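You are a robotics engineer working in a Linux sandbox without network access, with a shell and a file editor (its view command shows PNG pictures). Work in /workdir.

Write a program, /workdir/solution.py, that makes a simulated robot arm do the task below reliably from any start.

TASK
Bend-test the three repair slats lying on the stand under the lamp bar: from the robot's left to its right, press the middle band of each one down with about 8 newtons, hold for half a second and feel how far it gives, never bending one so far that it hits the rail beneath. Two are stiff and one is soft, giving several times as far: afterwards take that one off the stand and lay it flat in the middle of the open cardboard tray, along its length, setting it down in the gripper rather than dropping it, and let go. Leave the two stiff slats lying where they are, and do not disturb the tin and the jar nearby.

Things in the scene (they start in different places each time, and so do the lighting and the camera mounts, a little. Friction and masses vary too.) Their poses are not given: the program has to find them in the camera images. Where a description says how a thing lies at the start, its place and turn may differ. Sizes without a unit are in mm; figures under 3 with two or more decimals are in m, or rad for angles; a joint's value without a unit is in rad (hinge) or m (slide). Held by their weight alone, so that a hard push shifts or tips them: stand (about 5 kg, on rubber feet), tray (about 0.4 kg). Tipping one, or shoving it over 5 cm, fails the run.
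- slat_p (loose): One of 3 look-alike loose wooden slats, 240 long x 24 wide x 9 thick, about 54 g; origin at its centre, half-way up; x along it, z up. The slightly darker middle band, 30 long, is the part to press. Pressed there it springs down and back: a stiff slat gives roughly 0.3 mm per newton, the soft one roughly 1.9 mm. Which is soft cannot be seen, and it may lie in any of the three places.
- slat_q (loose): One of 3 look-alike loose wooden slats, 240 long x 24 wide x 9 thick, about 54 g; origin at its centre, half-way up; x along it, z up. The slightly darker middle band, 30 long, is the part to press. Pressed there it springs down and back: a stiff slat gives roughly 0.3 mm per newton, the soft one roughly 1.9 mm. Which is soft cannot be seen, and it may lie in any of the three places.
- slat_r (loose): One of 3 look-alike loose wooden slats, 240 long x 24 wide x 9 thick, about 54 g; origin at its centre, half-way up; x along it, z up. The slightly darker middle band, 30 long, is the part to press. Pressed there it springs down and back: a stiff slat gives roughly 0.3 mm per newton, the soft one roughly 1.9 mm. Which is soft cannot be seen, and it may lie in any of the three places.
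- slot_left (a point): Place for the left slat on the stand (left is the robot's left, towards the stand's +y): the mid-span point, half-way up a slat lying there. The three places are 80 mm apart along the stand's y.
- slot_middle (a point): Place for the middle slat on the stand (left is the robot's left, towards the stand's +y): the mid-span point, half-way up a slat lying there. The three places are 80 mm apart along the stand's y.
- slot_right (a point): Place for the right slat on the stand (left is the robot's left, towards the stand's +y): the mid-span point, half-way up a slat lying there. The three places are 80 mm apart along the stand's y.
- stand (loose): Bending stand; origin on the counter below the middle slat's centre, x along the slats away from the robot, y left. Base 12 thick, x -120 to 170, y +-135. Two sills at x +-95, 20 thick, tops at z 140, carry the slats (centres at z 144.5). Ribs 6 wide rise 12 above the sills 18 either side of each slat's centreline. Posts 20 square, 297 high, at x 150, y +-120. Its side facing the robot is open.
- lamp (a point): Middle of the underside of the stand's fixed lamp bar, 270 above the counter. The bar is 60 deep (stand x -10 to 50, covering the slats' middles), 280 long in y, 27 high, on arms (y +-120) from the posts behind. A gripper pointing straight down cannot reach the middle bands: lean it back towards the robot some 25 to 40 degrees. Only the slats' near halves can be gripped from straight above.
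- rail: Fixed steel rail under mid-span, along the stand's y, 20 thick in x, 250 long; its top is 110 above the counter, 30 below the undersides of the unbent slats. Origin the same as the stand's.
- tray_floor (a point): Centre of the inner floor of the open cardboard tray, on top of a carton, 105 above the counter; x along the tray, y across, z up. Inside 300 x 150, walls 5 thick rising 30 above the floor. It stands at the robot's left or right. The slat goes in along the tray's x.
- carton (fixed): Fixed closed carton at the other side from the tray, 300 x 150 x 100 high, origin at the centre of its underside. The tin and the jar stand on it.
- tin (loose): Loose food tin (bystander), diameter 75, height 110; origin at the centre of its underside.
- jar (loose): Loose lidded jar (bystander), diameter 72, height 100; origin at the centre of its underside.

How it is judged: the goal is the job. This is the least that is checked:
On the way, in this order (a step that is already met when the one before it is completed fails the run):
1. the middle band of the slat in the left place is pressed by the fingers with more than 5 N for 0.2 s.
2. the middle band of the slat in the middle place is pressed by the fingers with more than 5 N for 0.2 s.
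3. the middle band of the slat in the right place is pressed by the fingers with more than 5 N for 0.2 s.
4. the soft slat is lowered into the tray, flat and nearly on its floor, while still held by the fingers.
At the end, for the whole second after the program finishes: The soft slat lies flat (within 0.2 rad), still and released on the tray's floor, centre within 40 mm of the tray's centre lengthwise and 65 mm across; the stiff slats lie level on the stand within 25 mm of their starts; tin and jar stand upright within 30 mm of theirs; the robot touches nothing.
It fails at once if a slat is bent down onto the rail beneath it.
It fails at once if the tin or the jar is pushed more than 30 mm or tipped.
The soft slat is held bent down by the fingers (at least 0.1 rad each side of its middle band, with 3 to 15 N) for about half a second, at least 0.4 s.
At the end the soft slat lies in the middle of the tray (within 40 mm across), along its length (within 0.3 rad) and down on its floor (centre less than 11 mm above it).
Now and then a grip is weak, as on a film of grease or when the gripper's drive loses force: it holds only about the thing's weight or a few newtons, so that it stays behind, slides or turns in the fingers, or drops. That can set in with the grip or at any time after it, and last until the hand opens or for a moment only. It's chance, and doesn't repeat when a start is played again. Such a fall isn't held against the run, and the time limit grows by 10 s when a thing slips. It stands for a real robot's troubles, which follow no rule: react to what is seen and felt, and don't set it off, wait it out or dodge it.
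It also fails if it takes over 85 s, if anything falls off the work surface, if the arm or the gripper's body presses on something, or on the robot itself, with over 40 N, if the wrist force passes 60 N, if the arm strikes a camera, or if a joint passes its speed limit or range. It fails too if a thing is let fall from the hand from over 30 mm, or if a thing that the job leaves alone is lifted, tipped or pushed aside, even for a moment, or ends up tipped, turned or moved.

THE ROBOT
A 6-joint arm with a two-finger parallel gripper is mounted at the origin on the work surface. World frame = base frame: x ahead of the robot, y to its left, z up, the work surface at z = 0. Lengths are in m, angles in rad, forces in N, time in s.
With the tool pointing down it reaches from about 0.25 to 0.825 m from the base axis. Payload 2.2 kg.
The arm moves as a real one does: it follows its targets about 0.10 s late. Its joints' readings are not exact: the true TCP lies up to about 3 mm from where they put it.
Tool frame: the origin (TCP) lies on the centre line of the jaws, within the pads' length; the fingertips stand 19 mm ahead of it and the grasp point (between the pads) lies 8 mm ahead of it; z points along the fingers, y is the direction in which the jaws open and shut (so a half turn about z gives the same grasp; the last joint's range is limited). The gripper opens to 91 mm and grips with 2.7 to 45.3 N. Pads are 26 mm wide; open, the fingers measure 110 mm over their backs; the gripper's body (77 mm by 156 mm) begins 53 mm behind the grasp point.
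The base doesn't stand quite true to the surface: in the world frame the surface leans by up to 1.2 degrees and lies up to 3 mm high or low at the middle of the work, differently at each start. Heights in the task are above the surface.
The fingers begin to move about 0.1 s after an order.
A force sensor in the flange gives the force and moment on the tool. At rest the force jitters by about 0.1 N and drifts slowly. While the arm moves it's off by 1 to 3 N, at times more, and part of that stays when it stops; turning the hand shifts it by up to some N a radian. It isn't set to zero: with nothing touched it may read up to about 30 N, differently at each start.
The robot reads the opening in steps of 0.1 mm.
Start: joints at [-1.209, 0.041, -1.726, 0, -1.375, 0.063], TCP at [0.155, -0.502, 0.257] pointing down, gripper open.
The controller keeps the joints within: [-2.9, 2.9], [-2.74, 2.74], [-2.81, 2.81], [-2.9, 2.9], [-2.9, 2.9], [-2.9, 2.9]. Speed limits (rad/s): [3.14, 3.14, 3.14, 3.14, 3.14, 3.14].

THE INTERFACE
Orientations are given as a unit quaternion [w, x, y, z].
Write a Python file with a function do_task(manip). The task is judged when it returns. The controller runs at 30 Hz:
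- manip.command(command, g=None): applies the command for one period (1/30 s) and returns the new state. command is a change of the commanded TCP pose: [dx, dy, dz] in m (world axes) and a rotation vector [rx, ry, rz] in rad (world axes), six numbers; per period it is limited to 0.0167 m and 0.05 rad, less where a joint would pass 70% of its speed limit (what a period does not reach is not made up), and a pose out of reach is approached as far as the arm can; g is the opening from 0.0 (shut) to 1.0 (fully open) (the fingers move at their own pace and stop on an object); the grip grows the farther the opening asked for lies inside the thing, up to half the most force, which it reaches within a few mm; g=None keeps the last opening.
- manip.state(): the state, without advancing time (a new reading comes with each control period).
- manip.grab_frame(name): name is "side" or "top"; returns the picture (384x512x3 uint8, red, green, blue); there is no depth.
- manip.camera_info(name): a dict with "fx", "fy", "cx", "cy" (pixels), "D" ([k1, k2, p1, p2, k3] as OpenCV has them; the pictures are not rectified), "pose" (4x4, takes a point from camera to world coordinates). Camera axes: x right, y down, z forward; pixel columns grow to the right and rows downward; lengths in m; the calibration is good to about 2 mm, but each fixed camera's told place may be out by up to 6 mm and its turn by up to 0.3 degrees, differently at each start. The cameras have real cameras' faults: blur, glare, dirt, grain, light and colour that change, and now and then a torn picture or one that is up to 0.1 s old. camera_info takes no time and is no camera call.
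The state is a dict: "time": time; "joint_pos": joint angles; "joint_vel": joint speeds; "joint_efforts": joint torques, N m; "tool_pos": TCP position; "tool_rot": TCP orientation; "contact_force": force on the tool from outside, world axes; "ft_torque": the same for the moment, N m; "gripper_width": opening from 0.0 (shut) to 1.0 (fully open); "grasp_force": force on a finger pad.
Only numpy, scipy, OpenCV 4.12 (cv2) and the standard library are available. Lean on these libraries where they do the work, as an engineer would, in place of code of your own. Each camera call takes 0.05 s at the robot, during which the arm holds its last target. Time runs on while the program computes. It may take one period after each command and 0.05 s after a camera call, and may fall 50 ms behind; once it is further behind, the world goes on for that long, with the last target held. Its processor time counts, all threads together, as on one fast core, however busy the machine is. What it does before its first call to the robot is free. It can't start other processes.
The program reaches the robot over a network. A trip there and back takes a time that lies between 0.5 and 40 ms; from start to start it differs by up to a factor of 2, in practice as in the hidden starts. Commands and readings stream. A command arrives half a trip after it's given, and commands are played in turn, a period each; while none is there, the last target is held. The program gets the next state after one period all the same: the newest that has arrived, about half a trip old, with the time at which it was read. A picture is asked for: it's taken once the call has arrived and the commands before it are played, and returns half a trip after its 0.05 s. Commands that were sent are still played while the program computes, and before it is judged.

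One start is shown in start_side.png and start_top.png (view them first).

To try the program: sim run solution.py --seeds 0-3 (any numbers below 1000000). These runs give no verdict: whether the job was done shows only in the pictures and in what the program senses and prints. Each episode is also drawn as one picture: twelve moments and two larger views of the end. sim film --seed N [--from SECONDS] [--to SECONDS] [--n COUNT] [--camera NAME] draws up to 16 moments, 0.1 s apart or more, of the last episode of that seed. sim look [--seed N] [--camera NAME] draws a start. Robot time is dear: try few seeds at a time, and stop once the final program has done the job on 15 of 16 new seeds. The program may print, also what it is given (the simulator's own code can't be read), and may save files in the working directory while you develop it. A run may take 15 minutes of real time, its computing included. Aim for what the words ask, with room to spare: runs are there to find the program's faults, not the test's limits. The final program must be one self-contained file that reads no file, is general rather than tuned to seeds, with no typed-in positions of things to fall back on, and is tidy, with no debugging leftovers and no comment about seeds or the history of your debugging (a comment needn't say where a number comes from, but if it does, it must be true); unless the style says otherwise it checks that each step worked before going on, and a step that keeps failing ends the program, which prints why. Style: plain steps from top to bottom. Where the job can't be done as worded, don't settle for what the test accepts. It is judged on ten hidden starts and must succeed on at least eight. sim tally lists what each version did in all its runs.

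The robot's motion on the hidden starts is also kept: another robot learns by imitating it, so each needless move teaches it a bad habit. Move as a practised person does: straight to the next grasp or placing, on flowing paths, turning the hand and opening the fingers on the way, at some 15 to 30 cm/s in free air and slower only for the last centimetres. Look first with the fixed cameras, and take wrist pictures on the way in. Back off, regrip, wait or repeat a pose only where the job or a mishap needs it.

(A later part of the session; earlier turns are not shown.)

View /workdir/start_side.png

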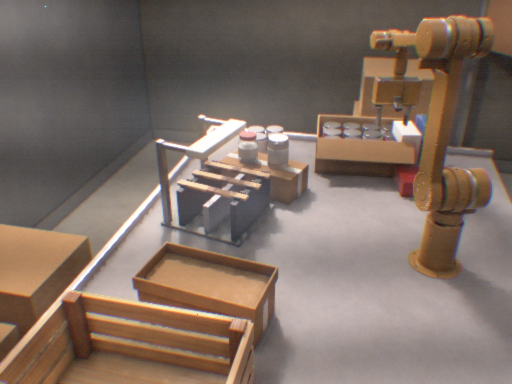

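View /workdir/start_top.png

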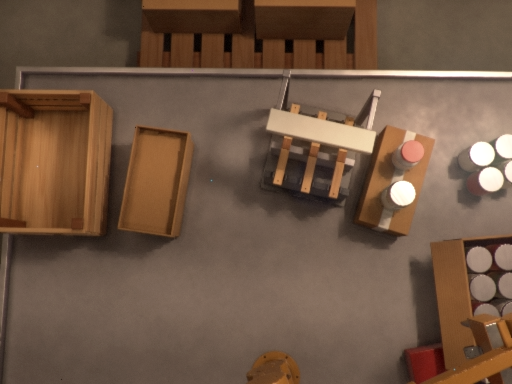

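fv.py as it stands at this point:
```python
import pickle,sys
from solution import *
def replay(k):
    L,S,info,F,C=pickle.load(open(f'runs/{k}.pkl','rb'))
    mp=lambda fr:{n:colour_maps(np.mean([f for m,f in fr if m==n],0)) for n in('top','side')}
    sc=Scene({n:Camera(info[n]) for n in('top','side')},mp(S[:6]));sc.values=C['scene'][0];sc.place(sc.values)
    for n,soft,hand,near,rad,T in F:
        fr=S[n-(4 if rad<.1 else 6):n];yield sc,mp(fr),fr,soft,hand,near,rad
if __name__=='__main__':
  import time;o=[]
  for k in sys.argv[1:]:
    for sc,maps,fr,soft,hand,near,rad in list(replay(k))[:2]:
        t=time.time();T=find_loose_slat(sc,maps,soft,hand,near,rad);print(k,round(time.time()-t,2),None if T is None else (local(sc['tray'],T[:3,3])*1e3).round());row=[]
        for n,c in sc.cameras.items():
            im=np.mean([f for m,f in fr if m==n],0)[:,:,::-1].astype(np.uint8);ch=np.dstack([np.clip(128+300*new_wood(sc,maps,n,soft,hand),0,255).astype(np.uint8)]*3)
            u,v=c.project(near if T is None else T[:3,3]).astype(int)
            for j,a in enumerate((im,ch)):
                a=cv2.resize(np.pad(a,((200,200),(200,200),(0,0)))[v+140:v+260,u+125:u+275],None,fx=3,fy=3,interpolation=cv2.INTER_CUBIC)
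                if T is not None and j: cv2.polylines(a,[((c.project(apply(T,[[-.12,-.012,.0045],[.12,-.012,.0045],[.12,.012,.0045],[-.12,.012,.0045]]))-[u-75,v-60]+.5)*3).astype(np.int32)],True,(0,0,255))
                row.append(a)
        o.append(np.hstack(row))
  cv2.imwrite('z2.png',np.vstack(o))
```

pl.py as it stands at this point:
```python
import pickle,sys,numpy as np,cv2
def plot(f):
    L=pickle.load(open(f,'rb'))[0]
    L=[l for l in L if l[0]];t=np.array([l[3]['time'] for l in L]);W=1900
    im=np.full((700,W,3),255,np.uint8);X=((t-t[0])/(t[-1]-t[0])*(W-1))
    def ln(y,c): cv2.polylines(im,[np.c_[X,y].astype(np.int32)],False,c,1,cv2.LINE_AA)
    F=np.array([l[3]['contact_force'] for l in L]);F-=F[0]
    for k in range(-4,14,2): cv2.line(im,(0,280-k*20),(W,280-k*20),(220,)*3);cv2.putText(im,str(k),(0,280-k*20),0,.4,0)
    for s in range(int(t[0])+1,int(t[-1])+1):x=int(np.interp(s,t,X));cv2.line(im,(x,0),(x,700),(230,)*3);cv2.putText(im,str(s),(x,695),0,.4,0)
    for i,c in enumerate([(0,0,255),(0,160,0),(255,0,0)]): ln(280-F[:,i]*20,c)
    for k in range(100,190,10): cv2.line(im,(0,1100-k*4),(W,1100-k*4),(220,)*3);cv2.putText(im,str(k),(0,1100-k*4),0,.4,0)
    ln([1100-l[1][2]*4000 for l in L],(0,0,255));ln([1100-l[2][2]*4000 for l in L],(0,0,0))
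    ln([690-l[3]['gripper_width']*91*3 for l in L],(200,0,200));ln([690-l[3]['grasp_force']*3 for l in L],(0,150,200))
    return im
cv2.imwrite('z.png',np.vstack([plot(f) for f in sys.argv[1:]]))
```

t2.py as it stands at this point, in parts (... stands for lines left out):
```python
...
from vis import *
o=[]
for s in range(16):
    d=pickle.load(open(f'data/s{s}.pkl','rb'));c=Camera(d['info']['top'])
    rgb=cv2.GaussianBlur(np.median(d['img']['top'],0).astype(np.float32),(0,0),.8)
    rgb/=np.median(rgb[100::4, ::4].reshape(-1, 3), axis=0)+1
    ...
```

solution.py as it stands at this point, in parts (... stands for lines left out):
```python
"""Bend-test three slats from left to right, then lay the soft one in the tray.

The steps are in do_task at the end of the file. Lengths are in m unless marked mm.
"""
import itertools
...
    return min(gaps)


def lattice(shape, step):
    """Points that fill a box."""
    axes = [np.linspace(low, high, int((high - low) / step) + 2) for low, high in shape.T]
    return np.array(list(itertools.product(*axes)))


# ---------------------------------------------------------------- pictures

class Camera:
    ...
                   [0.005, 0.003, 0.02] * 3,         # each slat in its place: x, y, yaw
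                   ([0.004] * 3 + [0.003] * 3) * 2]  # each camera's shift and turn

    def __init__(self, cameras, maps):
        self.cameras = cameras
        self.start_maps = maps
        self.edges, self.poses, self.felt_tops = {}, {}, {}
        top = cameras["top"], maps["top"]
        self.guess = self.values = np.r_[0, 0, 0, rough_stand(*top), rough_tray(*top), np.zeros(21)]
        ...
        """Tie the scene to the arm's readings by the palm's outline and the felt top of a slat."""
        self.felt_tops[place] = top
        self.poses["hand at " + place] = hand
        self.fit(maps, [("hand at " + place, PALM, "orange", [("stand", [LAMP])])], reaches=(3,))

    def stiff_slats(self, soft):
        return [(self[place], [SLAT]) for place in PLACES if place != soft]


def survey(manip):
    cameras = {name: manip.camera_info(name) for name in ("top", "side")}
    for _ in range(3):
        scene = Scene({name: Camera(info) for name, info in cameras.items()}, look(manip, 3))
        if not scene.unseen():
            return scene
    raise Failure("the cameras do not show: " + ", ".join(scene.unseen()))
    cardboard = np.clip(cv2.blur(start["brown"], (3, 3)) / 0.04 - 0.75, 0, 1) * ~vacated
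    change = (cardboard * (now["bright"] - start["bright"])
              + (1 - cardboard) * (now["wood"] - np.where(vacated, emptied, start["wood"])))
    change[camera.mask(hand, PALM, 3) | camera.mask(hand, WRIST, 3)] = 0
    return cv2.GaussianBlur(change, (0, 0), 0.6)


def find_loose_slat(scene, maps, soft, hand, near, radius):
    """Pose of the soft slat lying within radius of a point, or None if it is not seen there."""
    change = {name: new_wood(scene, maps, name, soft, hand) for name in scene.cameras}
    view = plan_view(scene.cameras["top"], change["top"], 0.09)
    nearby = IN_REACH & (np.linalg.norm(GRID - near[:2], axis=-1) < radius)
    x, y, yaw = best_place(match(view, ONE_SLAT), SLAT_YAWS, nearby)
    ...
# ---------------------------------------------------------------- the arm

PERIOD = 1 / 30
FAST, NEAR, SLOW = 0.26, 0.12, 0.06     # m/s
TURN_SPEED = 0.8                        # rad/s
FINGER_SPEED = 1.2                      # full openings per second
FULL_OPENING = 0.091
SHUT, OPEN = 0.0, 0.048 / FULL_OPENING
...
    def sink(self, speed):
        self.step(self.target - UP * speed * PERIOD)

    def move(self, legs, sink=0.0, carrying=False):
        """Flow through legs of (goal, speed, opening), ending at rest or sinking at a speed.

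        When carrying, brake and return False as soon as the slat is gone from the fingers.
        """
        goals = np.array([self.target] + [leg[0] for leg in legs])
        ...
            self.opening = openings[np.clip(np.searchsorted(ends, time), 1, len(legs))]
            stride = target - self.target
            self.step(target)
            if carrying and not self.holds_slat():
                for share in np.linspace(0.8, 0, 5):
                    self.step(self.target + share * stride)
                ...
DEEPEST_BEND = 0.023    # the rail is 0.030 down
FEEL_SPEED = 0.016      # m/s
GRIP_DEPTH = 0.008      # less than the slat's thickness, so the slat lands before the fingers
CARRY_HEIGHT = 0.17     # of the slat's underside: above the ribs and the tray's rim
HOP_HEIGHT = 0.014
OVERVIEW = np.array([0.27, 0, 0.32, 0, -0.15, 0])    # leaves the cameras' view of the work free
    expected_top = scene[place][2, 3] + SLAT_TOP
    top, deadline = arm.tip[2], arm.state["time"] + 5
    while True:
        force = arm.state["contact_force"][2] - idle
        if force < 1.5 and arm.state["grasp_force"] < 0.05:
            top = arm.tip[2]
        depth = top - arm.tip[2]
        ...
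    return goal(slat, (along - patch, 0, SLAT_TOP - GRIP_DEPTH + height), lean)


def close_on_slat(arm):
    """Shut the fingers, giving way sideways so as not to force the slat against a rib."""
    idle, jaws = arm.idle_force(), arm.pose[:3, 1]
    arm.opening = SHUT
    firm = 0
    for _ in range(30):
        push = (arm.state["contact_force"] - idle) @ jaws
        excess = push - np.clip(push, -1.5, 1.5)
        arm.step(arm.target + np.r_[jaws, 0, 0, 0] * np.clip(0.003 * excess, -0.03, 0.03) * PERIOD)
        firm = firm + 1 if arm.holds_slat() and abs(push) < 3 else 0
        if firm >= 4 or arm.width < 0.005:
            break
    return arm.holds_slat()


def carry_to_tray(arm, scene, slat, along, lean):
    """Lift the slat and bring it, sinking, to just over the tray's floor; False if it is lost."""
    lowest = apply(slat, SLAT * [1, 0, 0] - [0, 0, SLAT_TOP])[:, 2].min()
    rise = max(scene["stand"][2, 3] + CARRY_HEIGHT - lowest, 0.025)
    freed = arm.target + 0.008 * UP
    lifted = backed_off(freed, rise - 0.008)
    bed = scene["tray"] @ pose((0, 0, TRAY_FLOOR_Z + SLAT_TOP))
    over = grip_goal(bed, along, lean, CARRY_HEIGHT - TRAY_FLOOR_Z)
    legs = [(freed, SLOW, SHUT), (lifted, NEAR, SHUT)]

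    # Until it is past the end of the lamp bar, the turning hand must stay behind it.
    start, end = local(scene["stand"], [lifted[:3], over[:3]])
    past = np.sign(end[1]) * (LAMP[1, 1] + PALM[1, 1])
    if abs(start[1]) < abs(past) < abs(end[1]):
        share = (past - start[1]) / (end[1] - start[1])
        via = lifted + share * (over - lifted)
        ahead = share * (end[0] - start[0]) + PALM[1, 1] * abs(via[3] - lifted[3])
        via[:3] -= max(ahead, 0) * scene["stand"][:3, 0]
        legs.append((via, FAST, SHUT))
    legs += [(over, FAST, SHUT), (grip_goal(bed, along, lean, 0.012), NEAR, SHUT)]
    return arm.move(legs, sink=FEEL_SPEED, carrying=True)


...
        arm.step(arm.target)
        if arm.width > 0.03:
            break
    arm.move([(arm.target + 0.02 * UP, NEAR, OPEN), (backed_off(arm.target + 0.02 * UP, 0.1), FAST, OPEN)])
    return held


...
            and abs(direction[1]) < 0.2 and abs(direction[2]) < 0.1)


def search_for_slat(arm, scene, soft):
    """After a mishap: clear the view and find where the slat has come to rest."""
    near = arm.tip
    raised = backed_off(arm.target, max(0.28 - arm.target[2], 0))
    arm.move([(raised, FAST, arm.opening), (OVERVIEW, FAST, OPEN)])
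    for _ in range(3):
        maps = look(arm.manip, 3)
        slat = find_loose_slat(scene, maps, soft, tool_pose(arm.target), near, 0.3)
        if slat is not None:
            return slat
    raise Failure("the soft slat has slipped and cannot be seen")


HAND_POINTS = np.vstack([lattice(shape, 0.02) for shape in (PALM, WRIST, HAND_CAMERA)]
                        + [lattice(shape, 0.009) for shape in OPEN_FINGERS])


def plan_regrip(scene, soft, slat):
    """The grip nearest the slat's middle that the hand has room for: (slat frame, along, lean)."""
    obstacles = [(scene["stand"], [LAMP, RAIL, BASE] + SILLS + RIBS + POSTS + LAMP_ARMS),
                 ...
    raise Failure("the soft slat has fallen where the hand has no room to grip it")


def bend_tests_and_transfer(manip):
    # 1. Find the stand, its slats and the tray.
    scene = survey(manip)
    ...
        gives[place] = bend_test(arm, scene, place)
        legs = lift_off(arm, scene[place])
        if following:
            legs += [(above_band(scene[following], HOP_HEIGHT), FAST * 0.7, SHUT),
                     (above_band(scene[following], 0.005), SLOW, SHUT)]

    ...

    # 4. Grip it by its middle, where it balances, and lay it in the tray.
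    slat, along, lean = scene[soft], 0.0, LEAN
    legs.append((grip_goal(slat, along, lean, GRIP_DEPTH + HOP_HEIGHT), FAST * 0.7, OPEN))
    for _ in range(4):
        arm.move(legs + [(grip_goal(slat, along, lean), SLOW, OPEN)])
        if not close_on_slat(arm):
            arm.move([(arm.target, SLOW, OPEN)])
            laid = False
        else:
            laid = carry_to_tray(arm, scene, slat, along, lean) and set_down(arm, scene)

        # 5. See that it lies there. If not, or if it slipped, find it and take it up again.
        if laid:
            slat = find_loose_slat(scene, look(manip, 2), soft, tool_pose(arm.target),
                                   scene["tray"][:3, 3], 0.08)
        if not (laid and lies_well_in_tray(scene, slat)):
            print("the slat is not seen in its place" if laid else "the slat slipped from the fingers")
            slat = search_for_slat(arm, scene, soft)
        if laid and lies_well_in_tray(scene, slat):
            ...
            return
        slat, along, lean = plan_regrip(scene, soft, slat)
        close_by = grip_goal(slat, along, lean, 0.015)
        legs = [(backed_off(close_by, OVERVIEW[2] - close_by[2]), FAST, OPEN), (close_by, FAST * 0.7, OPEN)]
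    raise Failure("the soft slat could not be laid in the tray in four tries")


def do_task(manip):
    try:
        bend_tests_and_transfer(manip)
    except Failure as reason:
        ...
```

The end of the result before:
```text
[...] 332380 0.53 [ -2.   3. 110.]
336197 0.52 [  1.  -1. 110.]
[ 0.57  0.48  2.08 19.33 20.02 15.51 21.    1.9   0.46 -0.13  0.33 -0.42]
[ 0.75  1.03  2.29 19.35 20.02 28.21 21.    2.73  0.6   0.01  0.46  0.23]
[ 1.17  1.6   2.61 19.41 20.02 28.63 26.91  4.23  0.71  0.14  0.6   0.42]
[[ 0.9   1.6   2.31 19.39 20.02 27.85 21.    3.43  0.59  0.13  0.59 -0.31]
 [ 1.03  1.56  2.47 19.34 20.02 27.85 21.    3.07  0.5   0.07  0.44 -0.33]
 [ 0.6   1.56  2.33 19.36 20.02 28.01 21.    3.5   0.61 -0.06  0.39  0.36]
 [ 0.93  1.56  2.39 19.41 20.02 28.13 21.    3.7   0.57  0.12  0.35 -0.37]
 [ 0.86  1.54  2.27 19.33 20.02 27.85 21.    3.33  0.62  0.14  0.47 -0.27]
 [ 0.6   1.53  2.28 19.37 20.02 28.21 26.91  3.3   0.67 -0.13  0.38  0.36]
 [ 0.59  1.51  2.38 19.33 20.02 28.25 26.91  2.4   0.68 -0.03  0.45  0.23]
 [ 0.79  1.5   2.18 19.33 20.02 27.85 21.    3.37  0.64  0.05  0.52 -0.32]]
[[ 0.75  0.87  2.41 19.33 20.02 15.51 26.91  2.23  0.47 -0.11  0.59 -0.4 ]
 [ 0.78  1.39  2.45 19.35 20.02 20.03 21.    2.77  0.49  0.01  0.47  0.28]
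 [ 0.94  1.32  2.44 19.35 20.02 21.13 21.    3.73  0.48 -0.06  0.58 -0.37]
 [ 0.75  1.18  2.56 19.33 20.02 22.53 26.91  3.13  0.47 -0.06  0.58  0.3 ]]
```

```bash
cd /workdir; cat > mk.py <<'E'
import pickle,sys
d={}
for a in sys.argv[1:]:
    s,t=a.split(':');d[int(pickle.load(open(f'data/s{s}.pkl','rb'))['info']['top']['pose'][0][3]*1e6)]=float(t)
open('t1.py','w').write(open('solution.py').read()+open('dev.py').read()+f'\nDROPS={d}\n')
E
python3 mk.py 4:0.01 5:1.3 6:0.75 8:1.3 9:1.9 11:1.05; sim run t1.py --seeds 4,5,6,8,9,11
```

```text
seed 4: ran (24.94 s, 0.99 s of it while the program computed)
  peaks (forces smoothed over 0.04 s; joint_speed as a share of its limit): {'wrist_N': 10.1, 'joint_speed': 0.33}
  printed:
      shift [2.3 4.9 5.2] left slat: gave 3.6 mm under 8.2 N
      shift [ 0.2 -0.2  0.6] middle slat: gave 4.1 mm under 7.0 N
      shift [ 0.5 -0.5  0. ] right slat: gave 20.8 mm under 8.0 N
    the right slat is the soft one
    carry at 12.6 [0.    0.611]
    the slat slipped from the fingers
    found: tray [ 120. -330.  145.] stand [ -7. -79. 145.] dir [ 0.99  0.14 -0.  ]
    carry at 18.3 [0.    0.407]
    found: tray [  4.  -1. 110.] stand [-84. 262. 110.] dir [1.   0.02 0.  ]
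    the soft slat lies in the tray
    key 374459
seed 5: ran (52.73 s, 1.46 s of it while the program computed)
  peaks (forces smoothed over 0.04 s; joint_speed as a share of its limit): {'wrist_N': 8.51, 'joint_speed': 0.33}
  printed:
      shift [0.4 0.3 1. ] left slat: gave 20.7 mm under 8.0 N
      shift [ 0.1  0.1 -0. ] middle slat: gave 3.9 mm under 8.0 N
      shift [ 0.1 -0.2 -0.1] right slat: gave 4.1 mm under 8.2 N
    the left slat is the soft one
    carry at 13.4 [0.    0.611]
    the slat slipped from the fingers
    found: tray [ 92. 170.   5.] stand [-196. -143.    5.] dir [ 1.    0.08 -0.  ]
    carry at 21.3 [0. 0.]
    found: tray [-104.   62.  130.] stand [-406. -220.  130.] dir [ 0.97 -0.19 -0.17]
    the slat is not seen in its place
    found: tray [-206. -306.    5.] stand [-562. -569.    5.] dir [ 0.19 -0.98  0.  ]
    the slat slipped from the fingers
    found: tray [-198. -383.    5.] stand [-564. -646.    5.] dir [ 0.08 -1.   -0.  ]
    the slat slipped from the fingers
    found: tray [-197. -383.    5.] stand [-564. -646.    5.] dir [ 0.08 -1.    0.  ]
    Stopped: the soft slat could not be laid in the tray in four tries
    key 344261
seed 6: ran (18.05 s, 0.99 s of it while the program computed)
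  peaks (forces smoothed over 0.04 s; joint_speed as a share of its limit): {'wrist_N': 8.12, 'joint_speed': 0.33}
  printed:
      shift [1.3 5.1 3.5] left slat: gave 3.7 mm under 7.8 N
      shift [ 0.2  0.1 -0.1] middle slat: gave 3.7 mm under 8.2 N
      shift [-0.1  0.2 -0.4] right slat: gave 21.7 mm under 8.4 N
    the right slat is the soft one
    carry at 12.4 [0.    0.611]
    the slat slipped from the fingers
    found: tray [47. 93.  5.] stand [ -99. -159.    5.] dir [ 1.   -0.04  0.  ]
    Stopped: the soft slat has fallen where the hand has no room to grip it
    key 356862
seed 8: stopped at 19.73 s: the arm or the gripper's body pressed on something with over 40 N (gripper body/arm wrist3 on tray_c5) (19.73 s, 0.72 s of it while the program computed)
  peaks (forces smoothed over 0.04 s; joint_speed as a share of its limit): {'wrist_N': 46.89, 'joint_speed': 0.41}
  printed:
      shift [0.7 4.  3. ] left slat: gave 3.5 mm under 7.4 N
      shift [ 0.6  2.9 -0.1] middle slat: gave 3.4 mm under 7.4 N
      shift [ 0.4  0.7 -0.2] right slat: gave 17.1 mm under 6.8 N
    the right slat is the soft one
    carry at 12.9 [0.    0.611]
    the slat slipped from the fingers
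    found: tray [ 31. 148.   5.] stand [ -57. -238.    5.] dir [1.   0.08 0.  ]
    key 350501
seed 9: ran (29.22 s, 1.14 s of it while the program computed)
  peaks (forces smoothed over 0.04 s; joint_speed as a share of its limit): {'wrist_N': 8.0, 'joint_speed': 0.42}
  printed:
      shift [-1.3 -0.1  3.1] left slat: gave 3.4 mm under 7.6 N
      shift [-0.1 -1.1 -0.1] middle slat: gave 19.0 mm under 7.2 N
      shift [-0.2 -0.   0. ] right slat: gave 3.8 mm under 8.1 N
    the middle slat is the soft one
    carry at 12.5 [0.    0.611]
    the slat slipped from the fingers
    found: tray [ -2.   4. 109.] stand [ 34. 308. 109.] dir [1. 0. 0.]
    carry at 21.2 [0. 0.]
    found: tray [-29.  54. 110.] stand [ 17. 361. 110.] dir [ 0.99 -0.17 -0.  ]
    the slat is not seen in its place
    found: tray [  1.  -1. 109.] stand [ 36. 302. 109.] dir [ 1.  0. -0.]
    the soft slat lies in the tray
    key 374974
seed 11: ran (29.1 s, 0.64 s of it while the program computed)
  peaks (forces smoothed over 0.04 s; joint_speed as a share of its limit): {'wrist_N': 8.63, 'joint_speed': 0.43}
  printed:
      shift [ 5.3  0.5 -0.2] left slat: gave 19.3 mm under 7.9 N
      shift [ 1.5 -0.  -0.2] middle slat: gave 3.5 mm under 7.3 N
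      shift [ 0.2 -0.1  0.1] right slat: gave 4.5 mm under 8.0 N
    the left slat is the soft one
    carry at 13.6 [0.    0.611]
    the slat slipped from the fingers
    found: tray [  86. -158.    5.] stand [-55. 255.   5.] dir [ 0.98  0.19 -0.  ]
    carry at 21.9 [-0.03   0.611]
    found: tray [ -2.  -2. 110.] stand [-100.  428.  110.] dir [ 1.    0.02 -0.  ]
    the soft slat lies in the tray
    key 339302
seed 4 drawn, picture: /workdir/pics/film_30_4.png
seed 5 drawn, picture: /workdir/pics/film_30_5.png
seed 6 drawn, picture: /workdir/pics/film_30_6.png
seed 8 drawn, picture: /workdir/pics/film_30_8.png
seed 9 drawn, picture: /workdir/pics/film_30_9.png
seed 11 drawn, picture: /workdir/pics/film_30_11.png
6 run
```

```bash
cd /workdir; sed -i 's/\[:2\]:$/[:3]:/' fv.py; python3 fv.py 344261 374974 350501 356862; python3 pl.py runs/350501.pkl runs/344261.pkl
```

View /workdir/z2.png

View /workdir/pics/film_30_8.png

View /workdir/pics/film_30_5.png

```text
344261 0.36 [ 92. 170.   5.]
344261 0.57 [-104.   62.  130.]
344261 0.44 [-206. -306.    5.]
374974 0.5 [ -2.   4. 109.]
374974 0.57 [-29.  54. 110.]
374974 0.48 [  1.  -1. 109.]
Traceback (most recent call last):
  File "/workdir/fv.py", line 12, in <module>
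    for sc,maps,fr,soft,hand,near,rad in list(replay(k))[:3]:
                                         ~~~~^^^^^^^^^^^
  File "/workdir/fv.py", line 4, in replay
    L,S,info,F,C=pickle.load(open(f'runs/{k}.pkl','rb'))
                             ~~~~^^^^^^^^^^^^^^^^^^^^^^
FileNotFoundError: [Errno 2] No such file or directory: 'runs/350501.pkl'
Traceback (most recent call last):
  File "/workdir/pl.py", line 15, in <module>
    cv2.imwrite('z.png',np.vstack([plot(f) for f in sys.argv[1:]]))
                                   ~~~~^^^
  File "/workdir/pl.py", line 3, in plot
    L=pickle.load(open(f,'rb'))[0]
                  ~~~~^^^^^^^^
FileNotFoundError: [Errno 2] No such file or directory: 'runs/350501.pkl'
```

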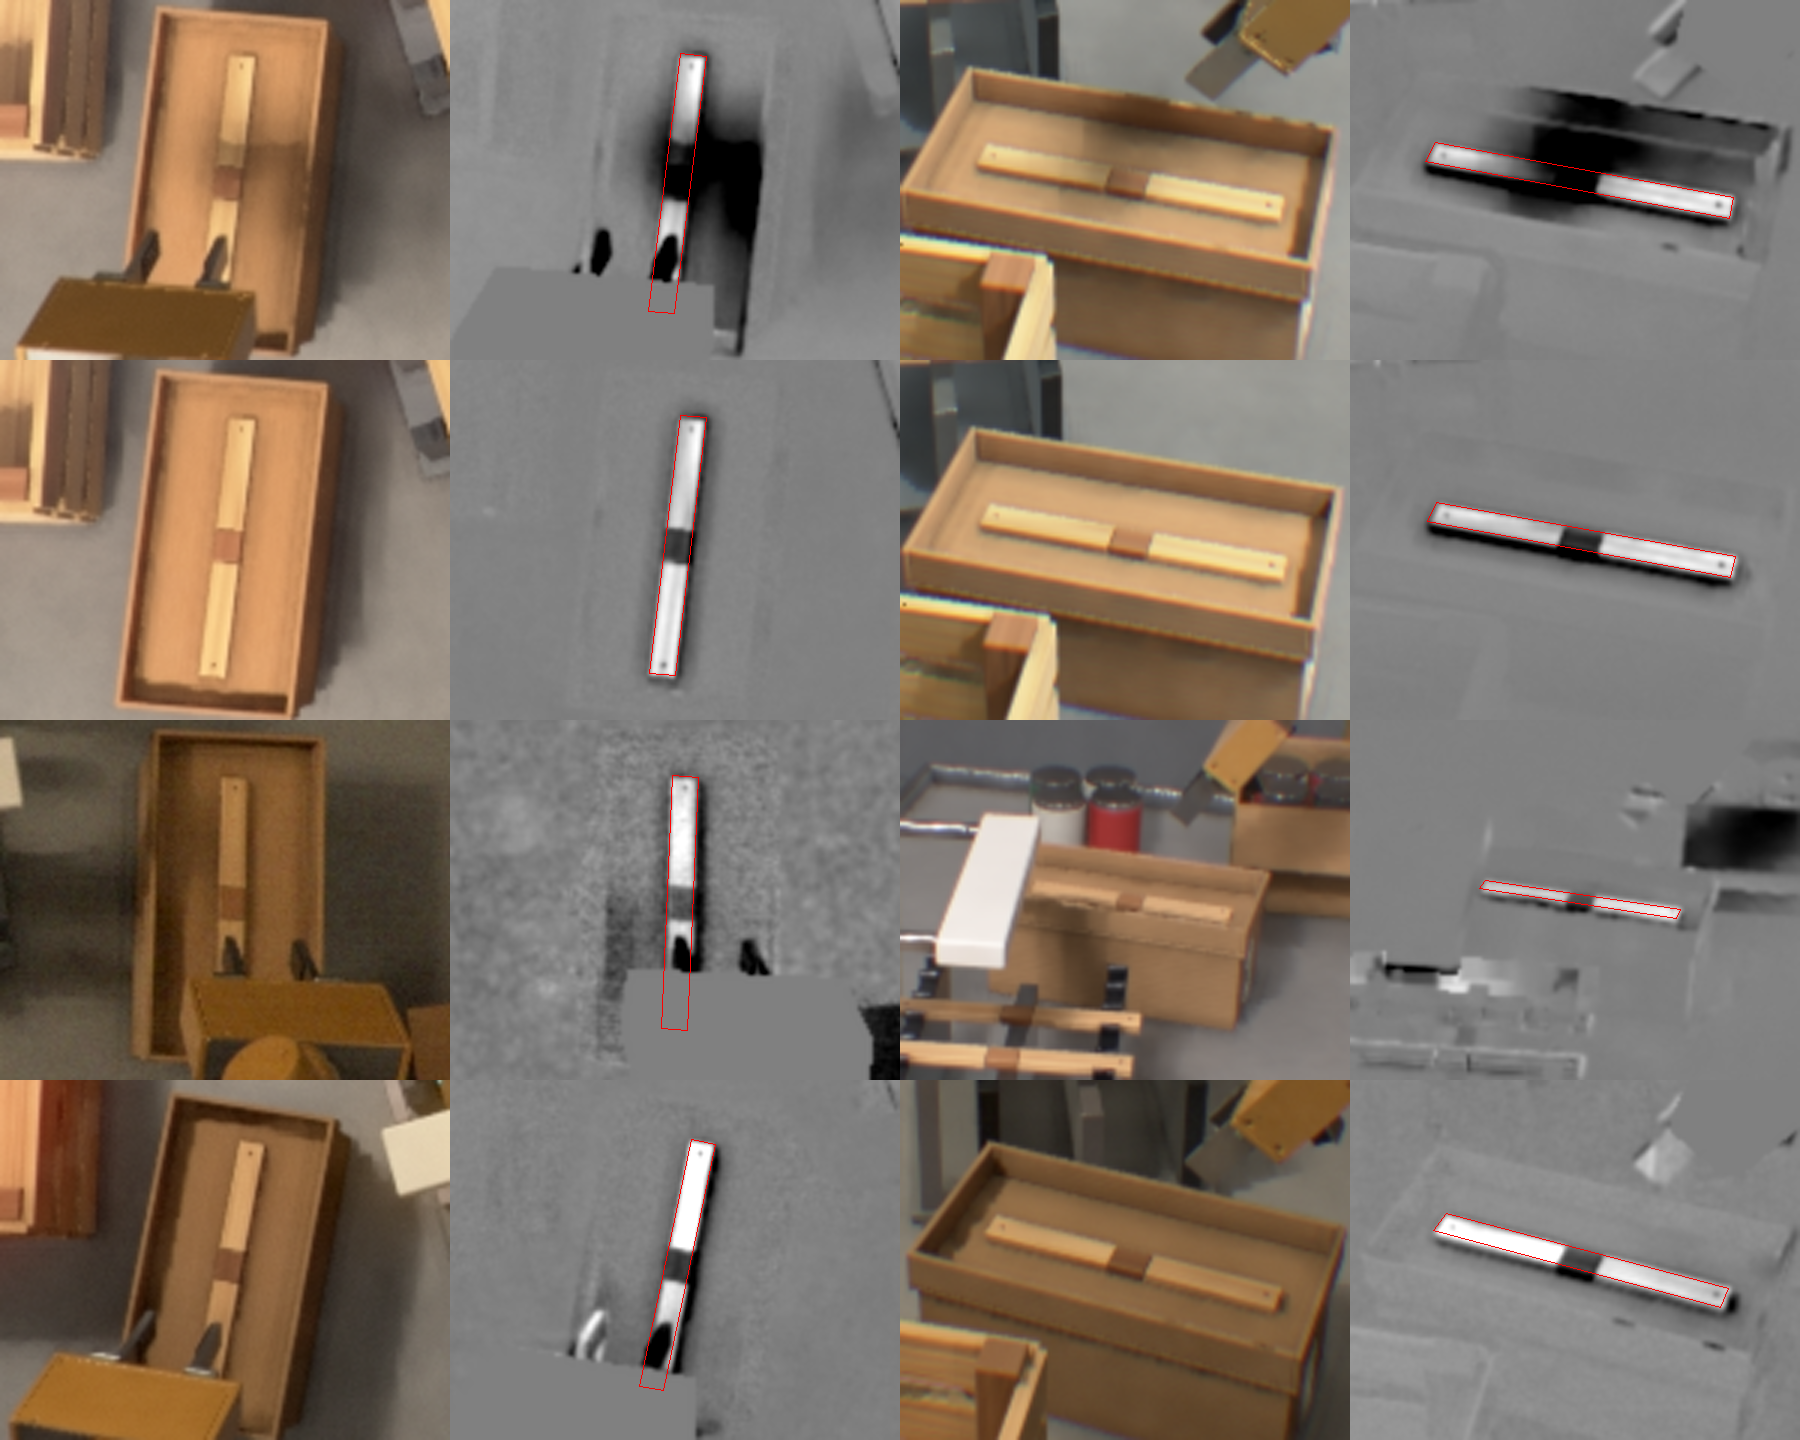

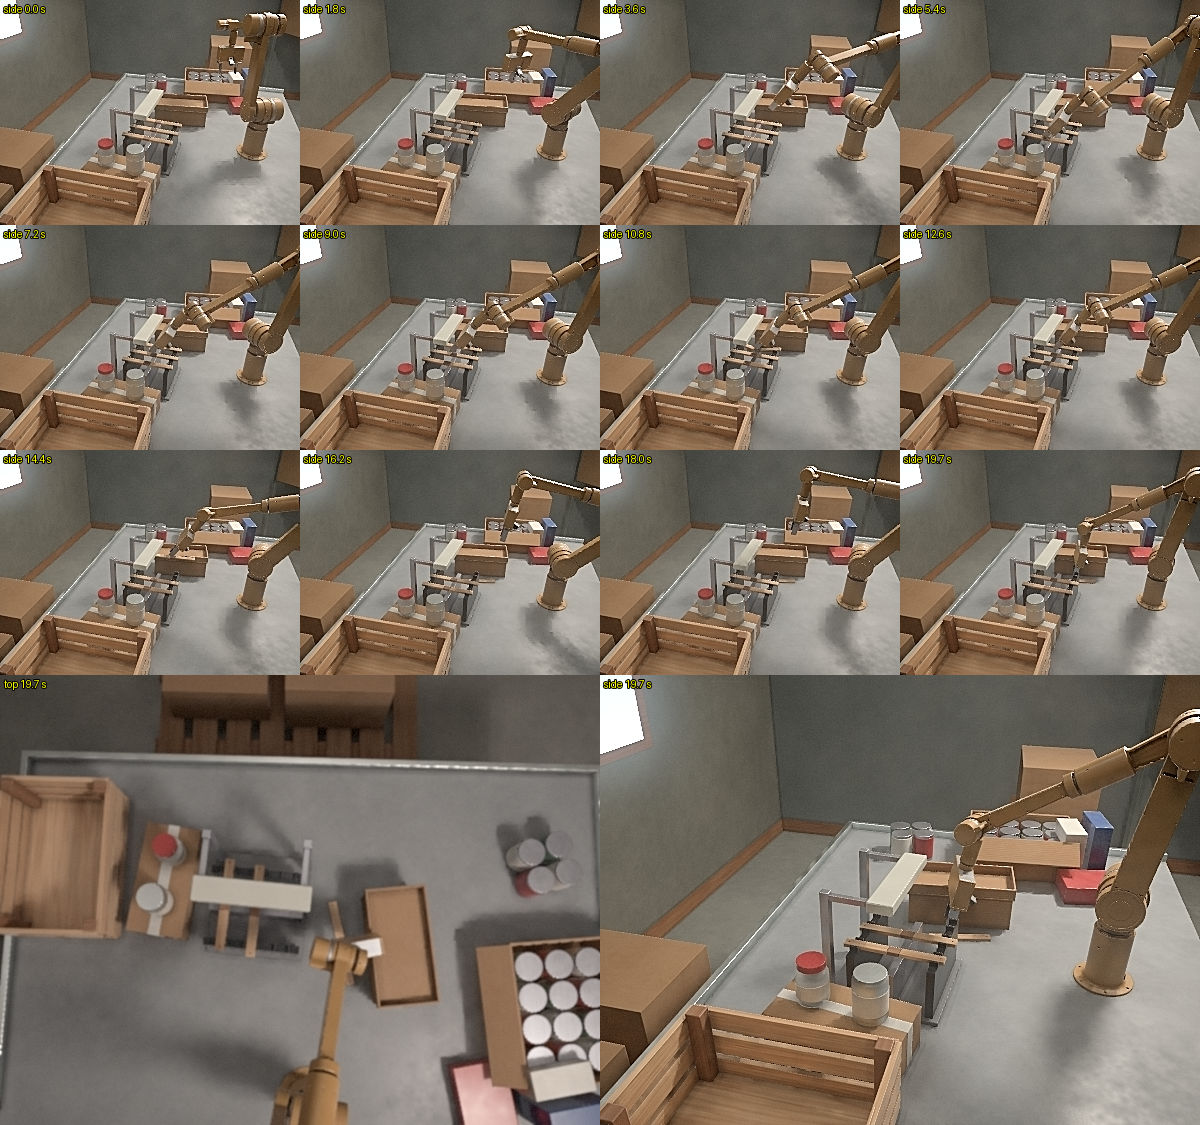

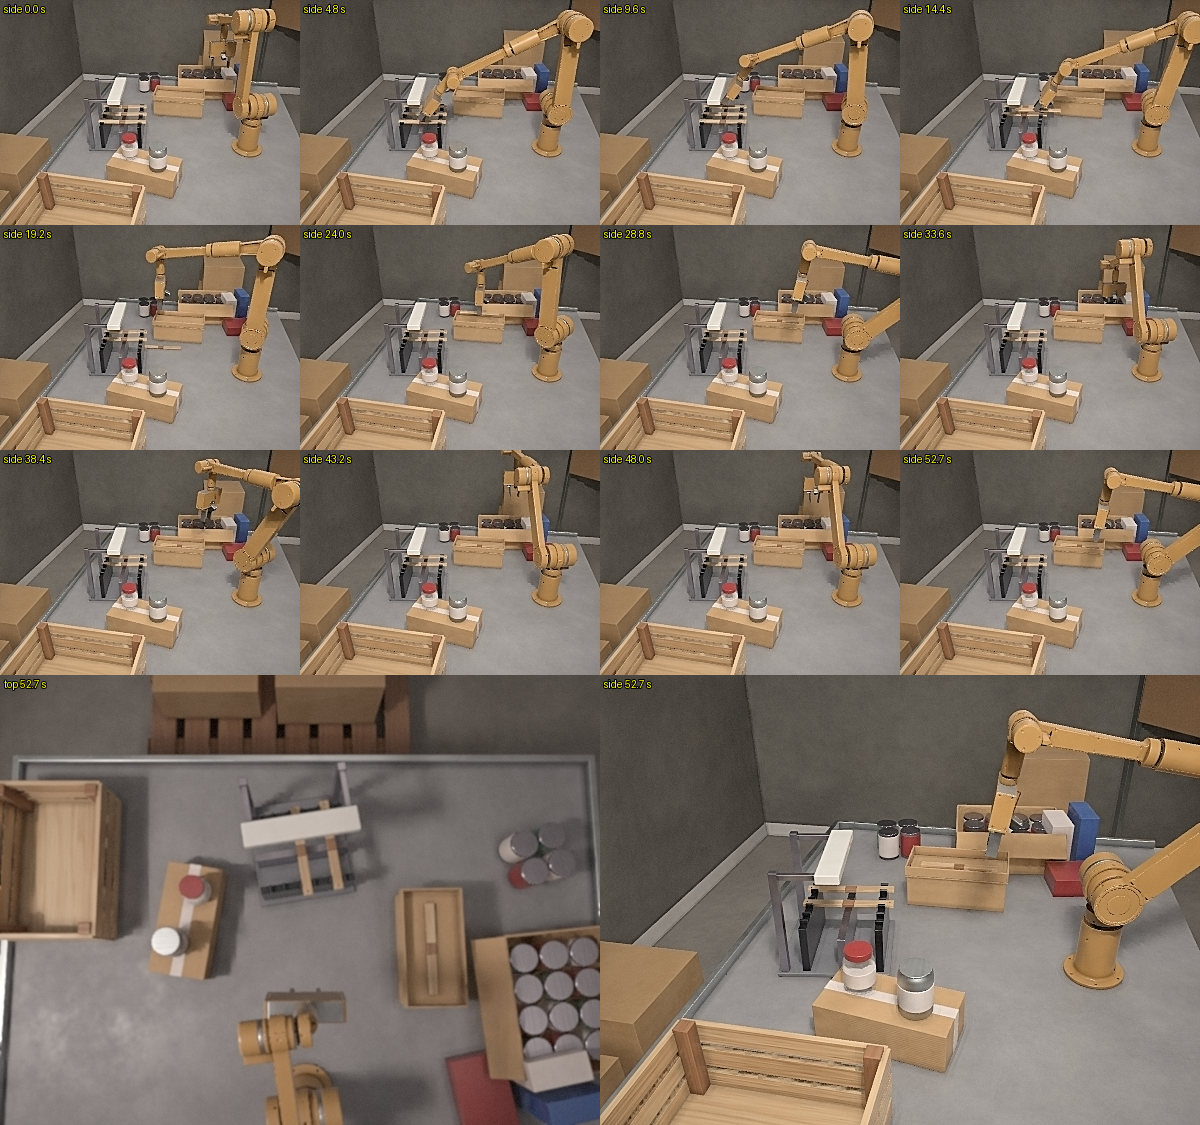

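```bash
cd /workdir; python3 - <<'E'
t=open('solution.py').read()
def rep(a,b):
    global t
    assert t.count(a)==1,a
    t=t.replace(a,b)
rep('''def lattice(shape, step):
    """Points that fill a box."""
    axes = [np.linspace(low, high, int((high - low) / step) + 2) for low, high in shape.T]
    return np.array(list(itertools.product(*axes)))
''','''def skin(shape, step):
    """Points that cover the faces of a box."""
    axes = [np.linspace(low, high, int((high - low) / step) + 2) for low, high in shape.T]
    points = np.array(list(itertools.product(*axes)))
    return points[np.isclose(points[:, None], shape).any((1, 2))]
''')
rep('''HAND_POINTS = np.vstack([lattice(shape, 0.02) for shape in (PALM, WRIST, HAND_CAMERA)]
                        + [lattice(shape, 0.009) for shape in OPEN_FINGERS])


''','')
rep('''# ---------------------------------------------------------------- pictures''','''HAND_POINTS = np.vstack([skin(shape, 0.008) for shape in [PALM, HAND_CAMERA] + OPEN_FINGERS]
                        + [skin(WRIST, 0.02)])


# ---------------------------------------------------------------- pictures''')
rep('''    def __init__(self, cameras, maps):
        self.cameras = cameras
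        self.start_maps = maps
''','''    def __init__(self, cameras, maps, hand):
        self.cameras = cameras
        self.start_maps, self.start_hand = maps, hand
''')
rep('''def survey(manip):
    cameras = {name: manip.camera_info(name) for name in ("top", "side")}
    for _ in range(3):
        scene = Scene({name: Camera(info) for name, info in cameras.items()}, look(manip, 3))
''','''def survey(manip, hand):
    for _ in range(3):
        cameras = {name: Camera(manip.camera_info(name)) for name in ("top", "side")}
        scene = Scene(cameras, look(manip, 3), hand)
''')
rep('''    change[camera.mask(hand, PALM, 3) | camera.mask(hand, WRIST, 3)] = 0
''','''    for T, shape in itertools.product((hand, scene.start_hand), (PALM, WRIST)):
        change[camera.mask(T, shape, 3)] = 0
''')
rep('change["top"], 0.09)','change["top"].clip(-0.3, 0.3), 0.09)')
rep('reaches=(3,))','reaches=(4, 2))')
rep('''        force = arm.state["contact_force"][2] - idle
        if force < 1.5''','''        force = np.mean(arm.forces[-2:], axis=0)[2] - idle
        if force < 1.5''')
rep('''    def move(self, legs, sink=0.0, carrying=False):''','''    def move(self, legs, sink=0.0, all_well=lambda: True):''')
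rep('When carrying, brake and return False as soon as the slat is gone from the fingers.','Brakes and returns False as soon as all_well() does not hold.')
rep('if carrying and not self.holds_slat():','if not all_well():')
rep('sink=FEEL_SPEED, carrying=True)','sink=FEEL_SPEED, all_well=arm.holds_slat)')
a=t.index('def close_on_slat');b=t.index('def carry_to_tray')
t=t[:a]+'''def close_on_slat(arm):
    """Shut the fingers, giving way sideways so as not to force the slat against a rib."""
    idle, jaws = arm.idle_force(), arm.pose[:3, 1]
    arm.opening = SHUT
    settled = 0
    for _ in range(30):
        push = (arm.state["contact_force"] - idle) @ jaws
        give_way = np.clip(0.003 * (push - np.clip(push, -1.5, 1.5)), -0.03, 0.03)
        arm.step(arm.target + np.r_[jaws, 0, 0, 0] * give_way * PERIOD)
        settled = settled + 1 if arm.holds_slat() and abs(push) < 3 else 0
        if settled >= 5 or arm.width < 0.005:
            break


def take_hold(arm, legs):
    """Bring the open fingers round the slat and grip it; False if they do not end up holding it."""
    start = arm.idle_force()
    if not arm.move(legs, all_well=lambda: np.linalg.norm(arm.state["contact_force"] - start) < 20):
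        print("the hand met something on its way to the slat")
        return False
    close_on_slat(arm)
    if arm.holds_slat() and arm.state["grasp_force"] < FIRM_GRIP:
        print("the grip feels weak; gripping again")
        arm.move([(arm.target, SLOW, OPEN)])
        close_on_slat(arm)
    if not arm.holds_slat():
        arm.move([(arm.target, SLOW, OPEN)])
        return False
    return True


'''+t[b:]
rep('CARRY_HEIGHT = ','FIRM_GRIP = 10.0        # N on a pad\nCARRY_HEIGHT = ')
rep('''    arm.move([(arm.target + 0.02 * UP, NEAR, OPEN), (backed_off(arm.target + 0.02 * UP, 0.1), FAST, OPEN)])
''','''    away = arm.target + np.r_[scene["tray"][:3, :3] @ [-0.1, 0, 0.12], 0, 0, 0]
    arm.move([(arm.target + 0.025 * UP, NEAR, OPEN), (away, FAST, OPEN)])
''')
rep('''def search_for_slat(arm, scene, soft):
    """After a mishap: clear the view and find where the slat has come to rest."""
    near = arm.tip
''','''def search_for_slat(arm, scene, soft):
    """After a mishap: clear the view and find where the slat has come to rest."""
    near = arm.tip
''')
rep('near, 0.3)','near, 0.2)')
a=t.index('def bend_tests_and_transfer');b=t.index('    # 2. Bend')
t=t[:a]+'''def do_steps(manip):
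    # 1. Find the stand, its slats and the tray.
    arm = Arm(manip)
    scene = survey(manip, arm.pose)

'''+t[b:]
rep('bend_tests_and_transfer(manip)','do_steps(manip)')
rep('The steps are in do_task at','The steps are in do_steps at')
rep('''        arm.move(legs + [(grip_goal(slat, along, lean), SLOW, OPEN)])
        if not close_on_slat(arm):
            arm.move([(arm.target, SLOW, OPEN)])
            laid = False
        else:
            laid = carry_to_tray(arm, scene, slat, along, lean) and set_down(arm, scene)
''','''        laid = (take_hold(arm, legs + [(grip_goal(slat, along, lean), SLOW, OPEN)])
                and carry_to_tray(arm, scene, slat, along, lean)
                and set_down(arm, scene))
''')
rep('"the slat slipped from the fingers"','"the slat is not in the fingers"')
rep('''        legs = [(backed_off(close_by, OVERVIEW[2] - close_by[2]), FAST, OPEN), (close_by, FAST * 0.7, OPEN)]''','''        legs = [(backed_off(close_by, OVERVIEW[2] - close_by[2]), FAST, OPEN), (close_by, BRISK, OPEN)]''')
t=t.replace('FAST * 0.7','BRISK')
rep('FAST, NEAR, SLOW = 0.26, 0.12, 0.06     # m/s','FAST, BRISK, NEAR, SLOW = 0.26, 0.18, 0.12, 0.06    # m/s')
rep('TURN_SPEED = 0.8                        #','TURN_SPEED = 0.8        #');rep('FINGER_SPEED = 1.2                      #','FINGER_SPEED = 1.2      #')
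rep('''    start = arm.idle_force()
    if not arm.move(legs, all_well=lambda: np.linalg.norm(arm.state["contact_force"] - start) < 20):''','''    start = arm.idle_force()
    if not arm.move(legs, all_well=lambda: np.linalg.norm(arm.state["contact_force"] - start) < 22):''')
open('solution.py','w').write(t)
E
sed -i "s/mp(S\[:6\]))/mp(S[:6]),tool_pose(L[0][1]))/" fv.py; sed -i 's/lattice(/skin(/g' sweep.py; python3 fv.py 344261 374974 356862 339302
python3 - <<'E'
from fv import *
import time
for k in (356862,339302,344261,374459):
  sc,maps,fr,soft,hand,near,rad=next(replay(k));T=find_loose_slat(sc,maps,soft,hand,near,.2);t=time.time()
  try: print(plan_regrip(sc,soft,T)[1:])
  except Failure as e: print(e)
  print(time.time()-t,len(HAND_POINTS))
E
```

View /workdir/z2.png

```text
344261 0.37 [ 92. 170.   5.]
344261 0.56 [-30.  49. 110.]
344261 0.46 [ -2.   3. 110.]
374974 0.5 [ -2.   4. 109.]
374974 0.48 [ -1.  -0. 109.]
374974 0.48 [  1.  -1. 109.]
356862 0.56 [47. 93.  5.]
339302 0.37 [  86. -158.    5.]
339302 0.5 [ -1.  -2. 110.]
the soft slat has fallen where the hand has no room to grip it
0.37305188179016113 1390
(np.float64(-0.03), np.float64(0.6108652381980153))
0.0860452651977539 1390
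(np.float64(0.0), np.float64(0.0))
0.033486127853393555 1390
(np.float64(0.0), np.float64(0.4072434921320102))
0.03799939155578613 1390
```

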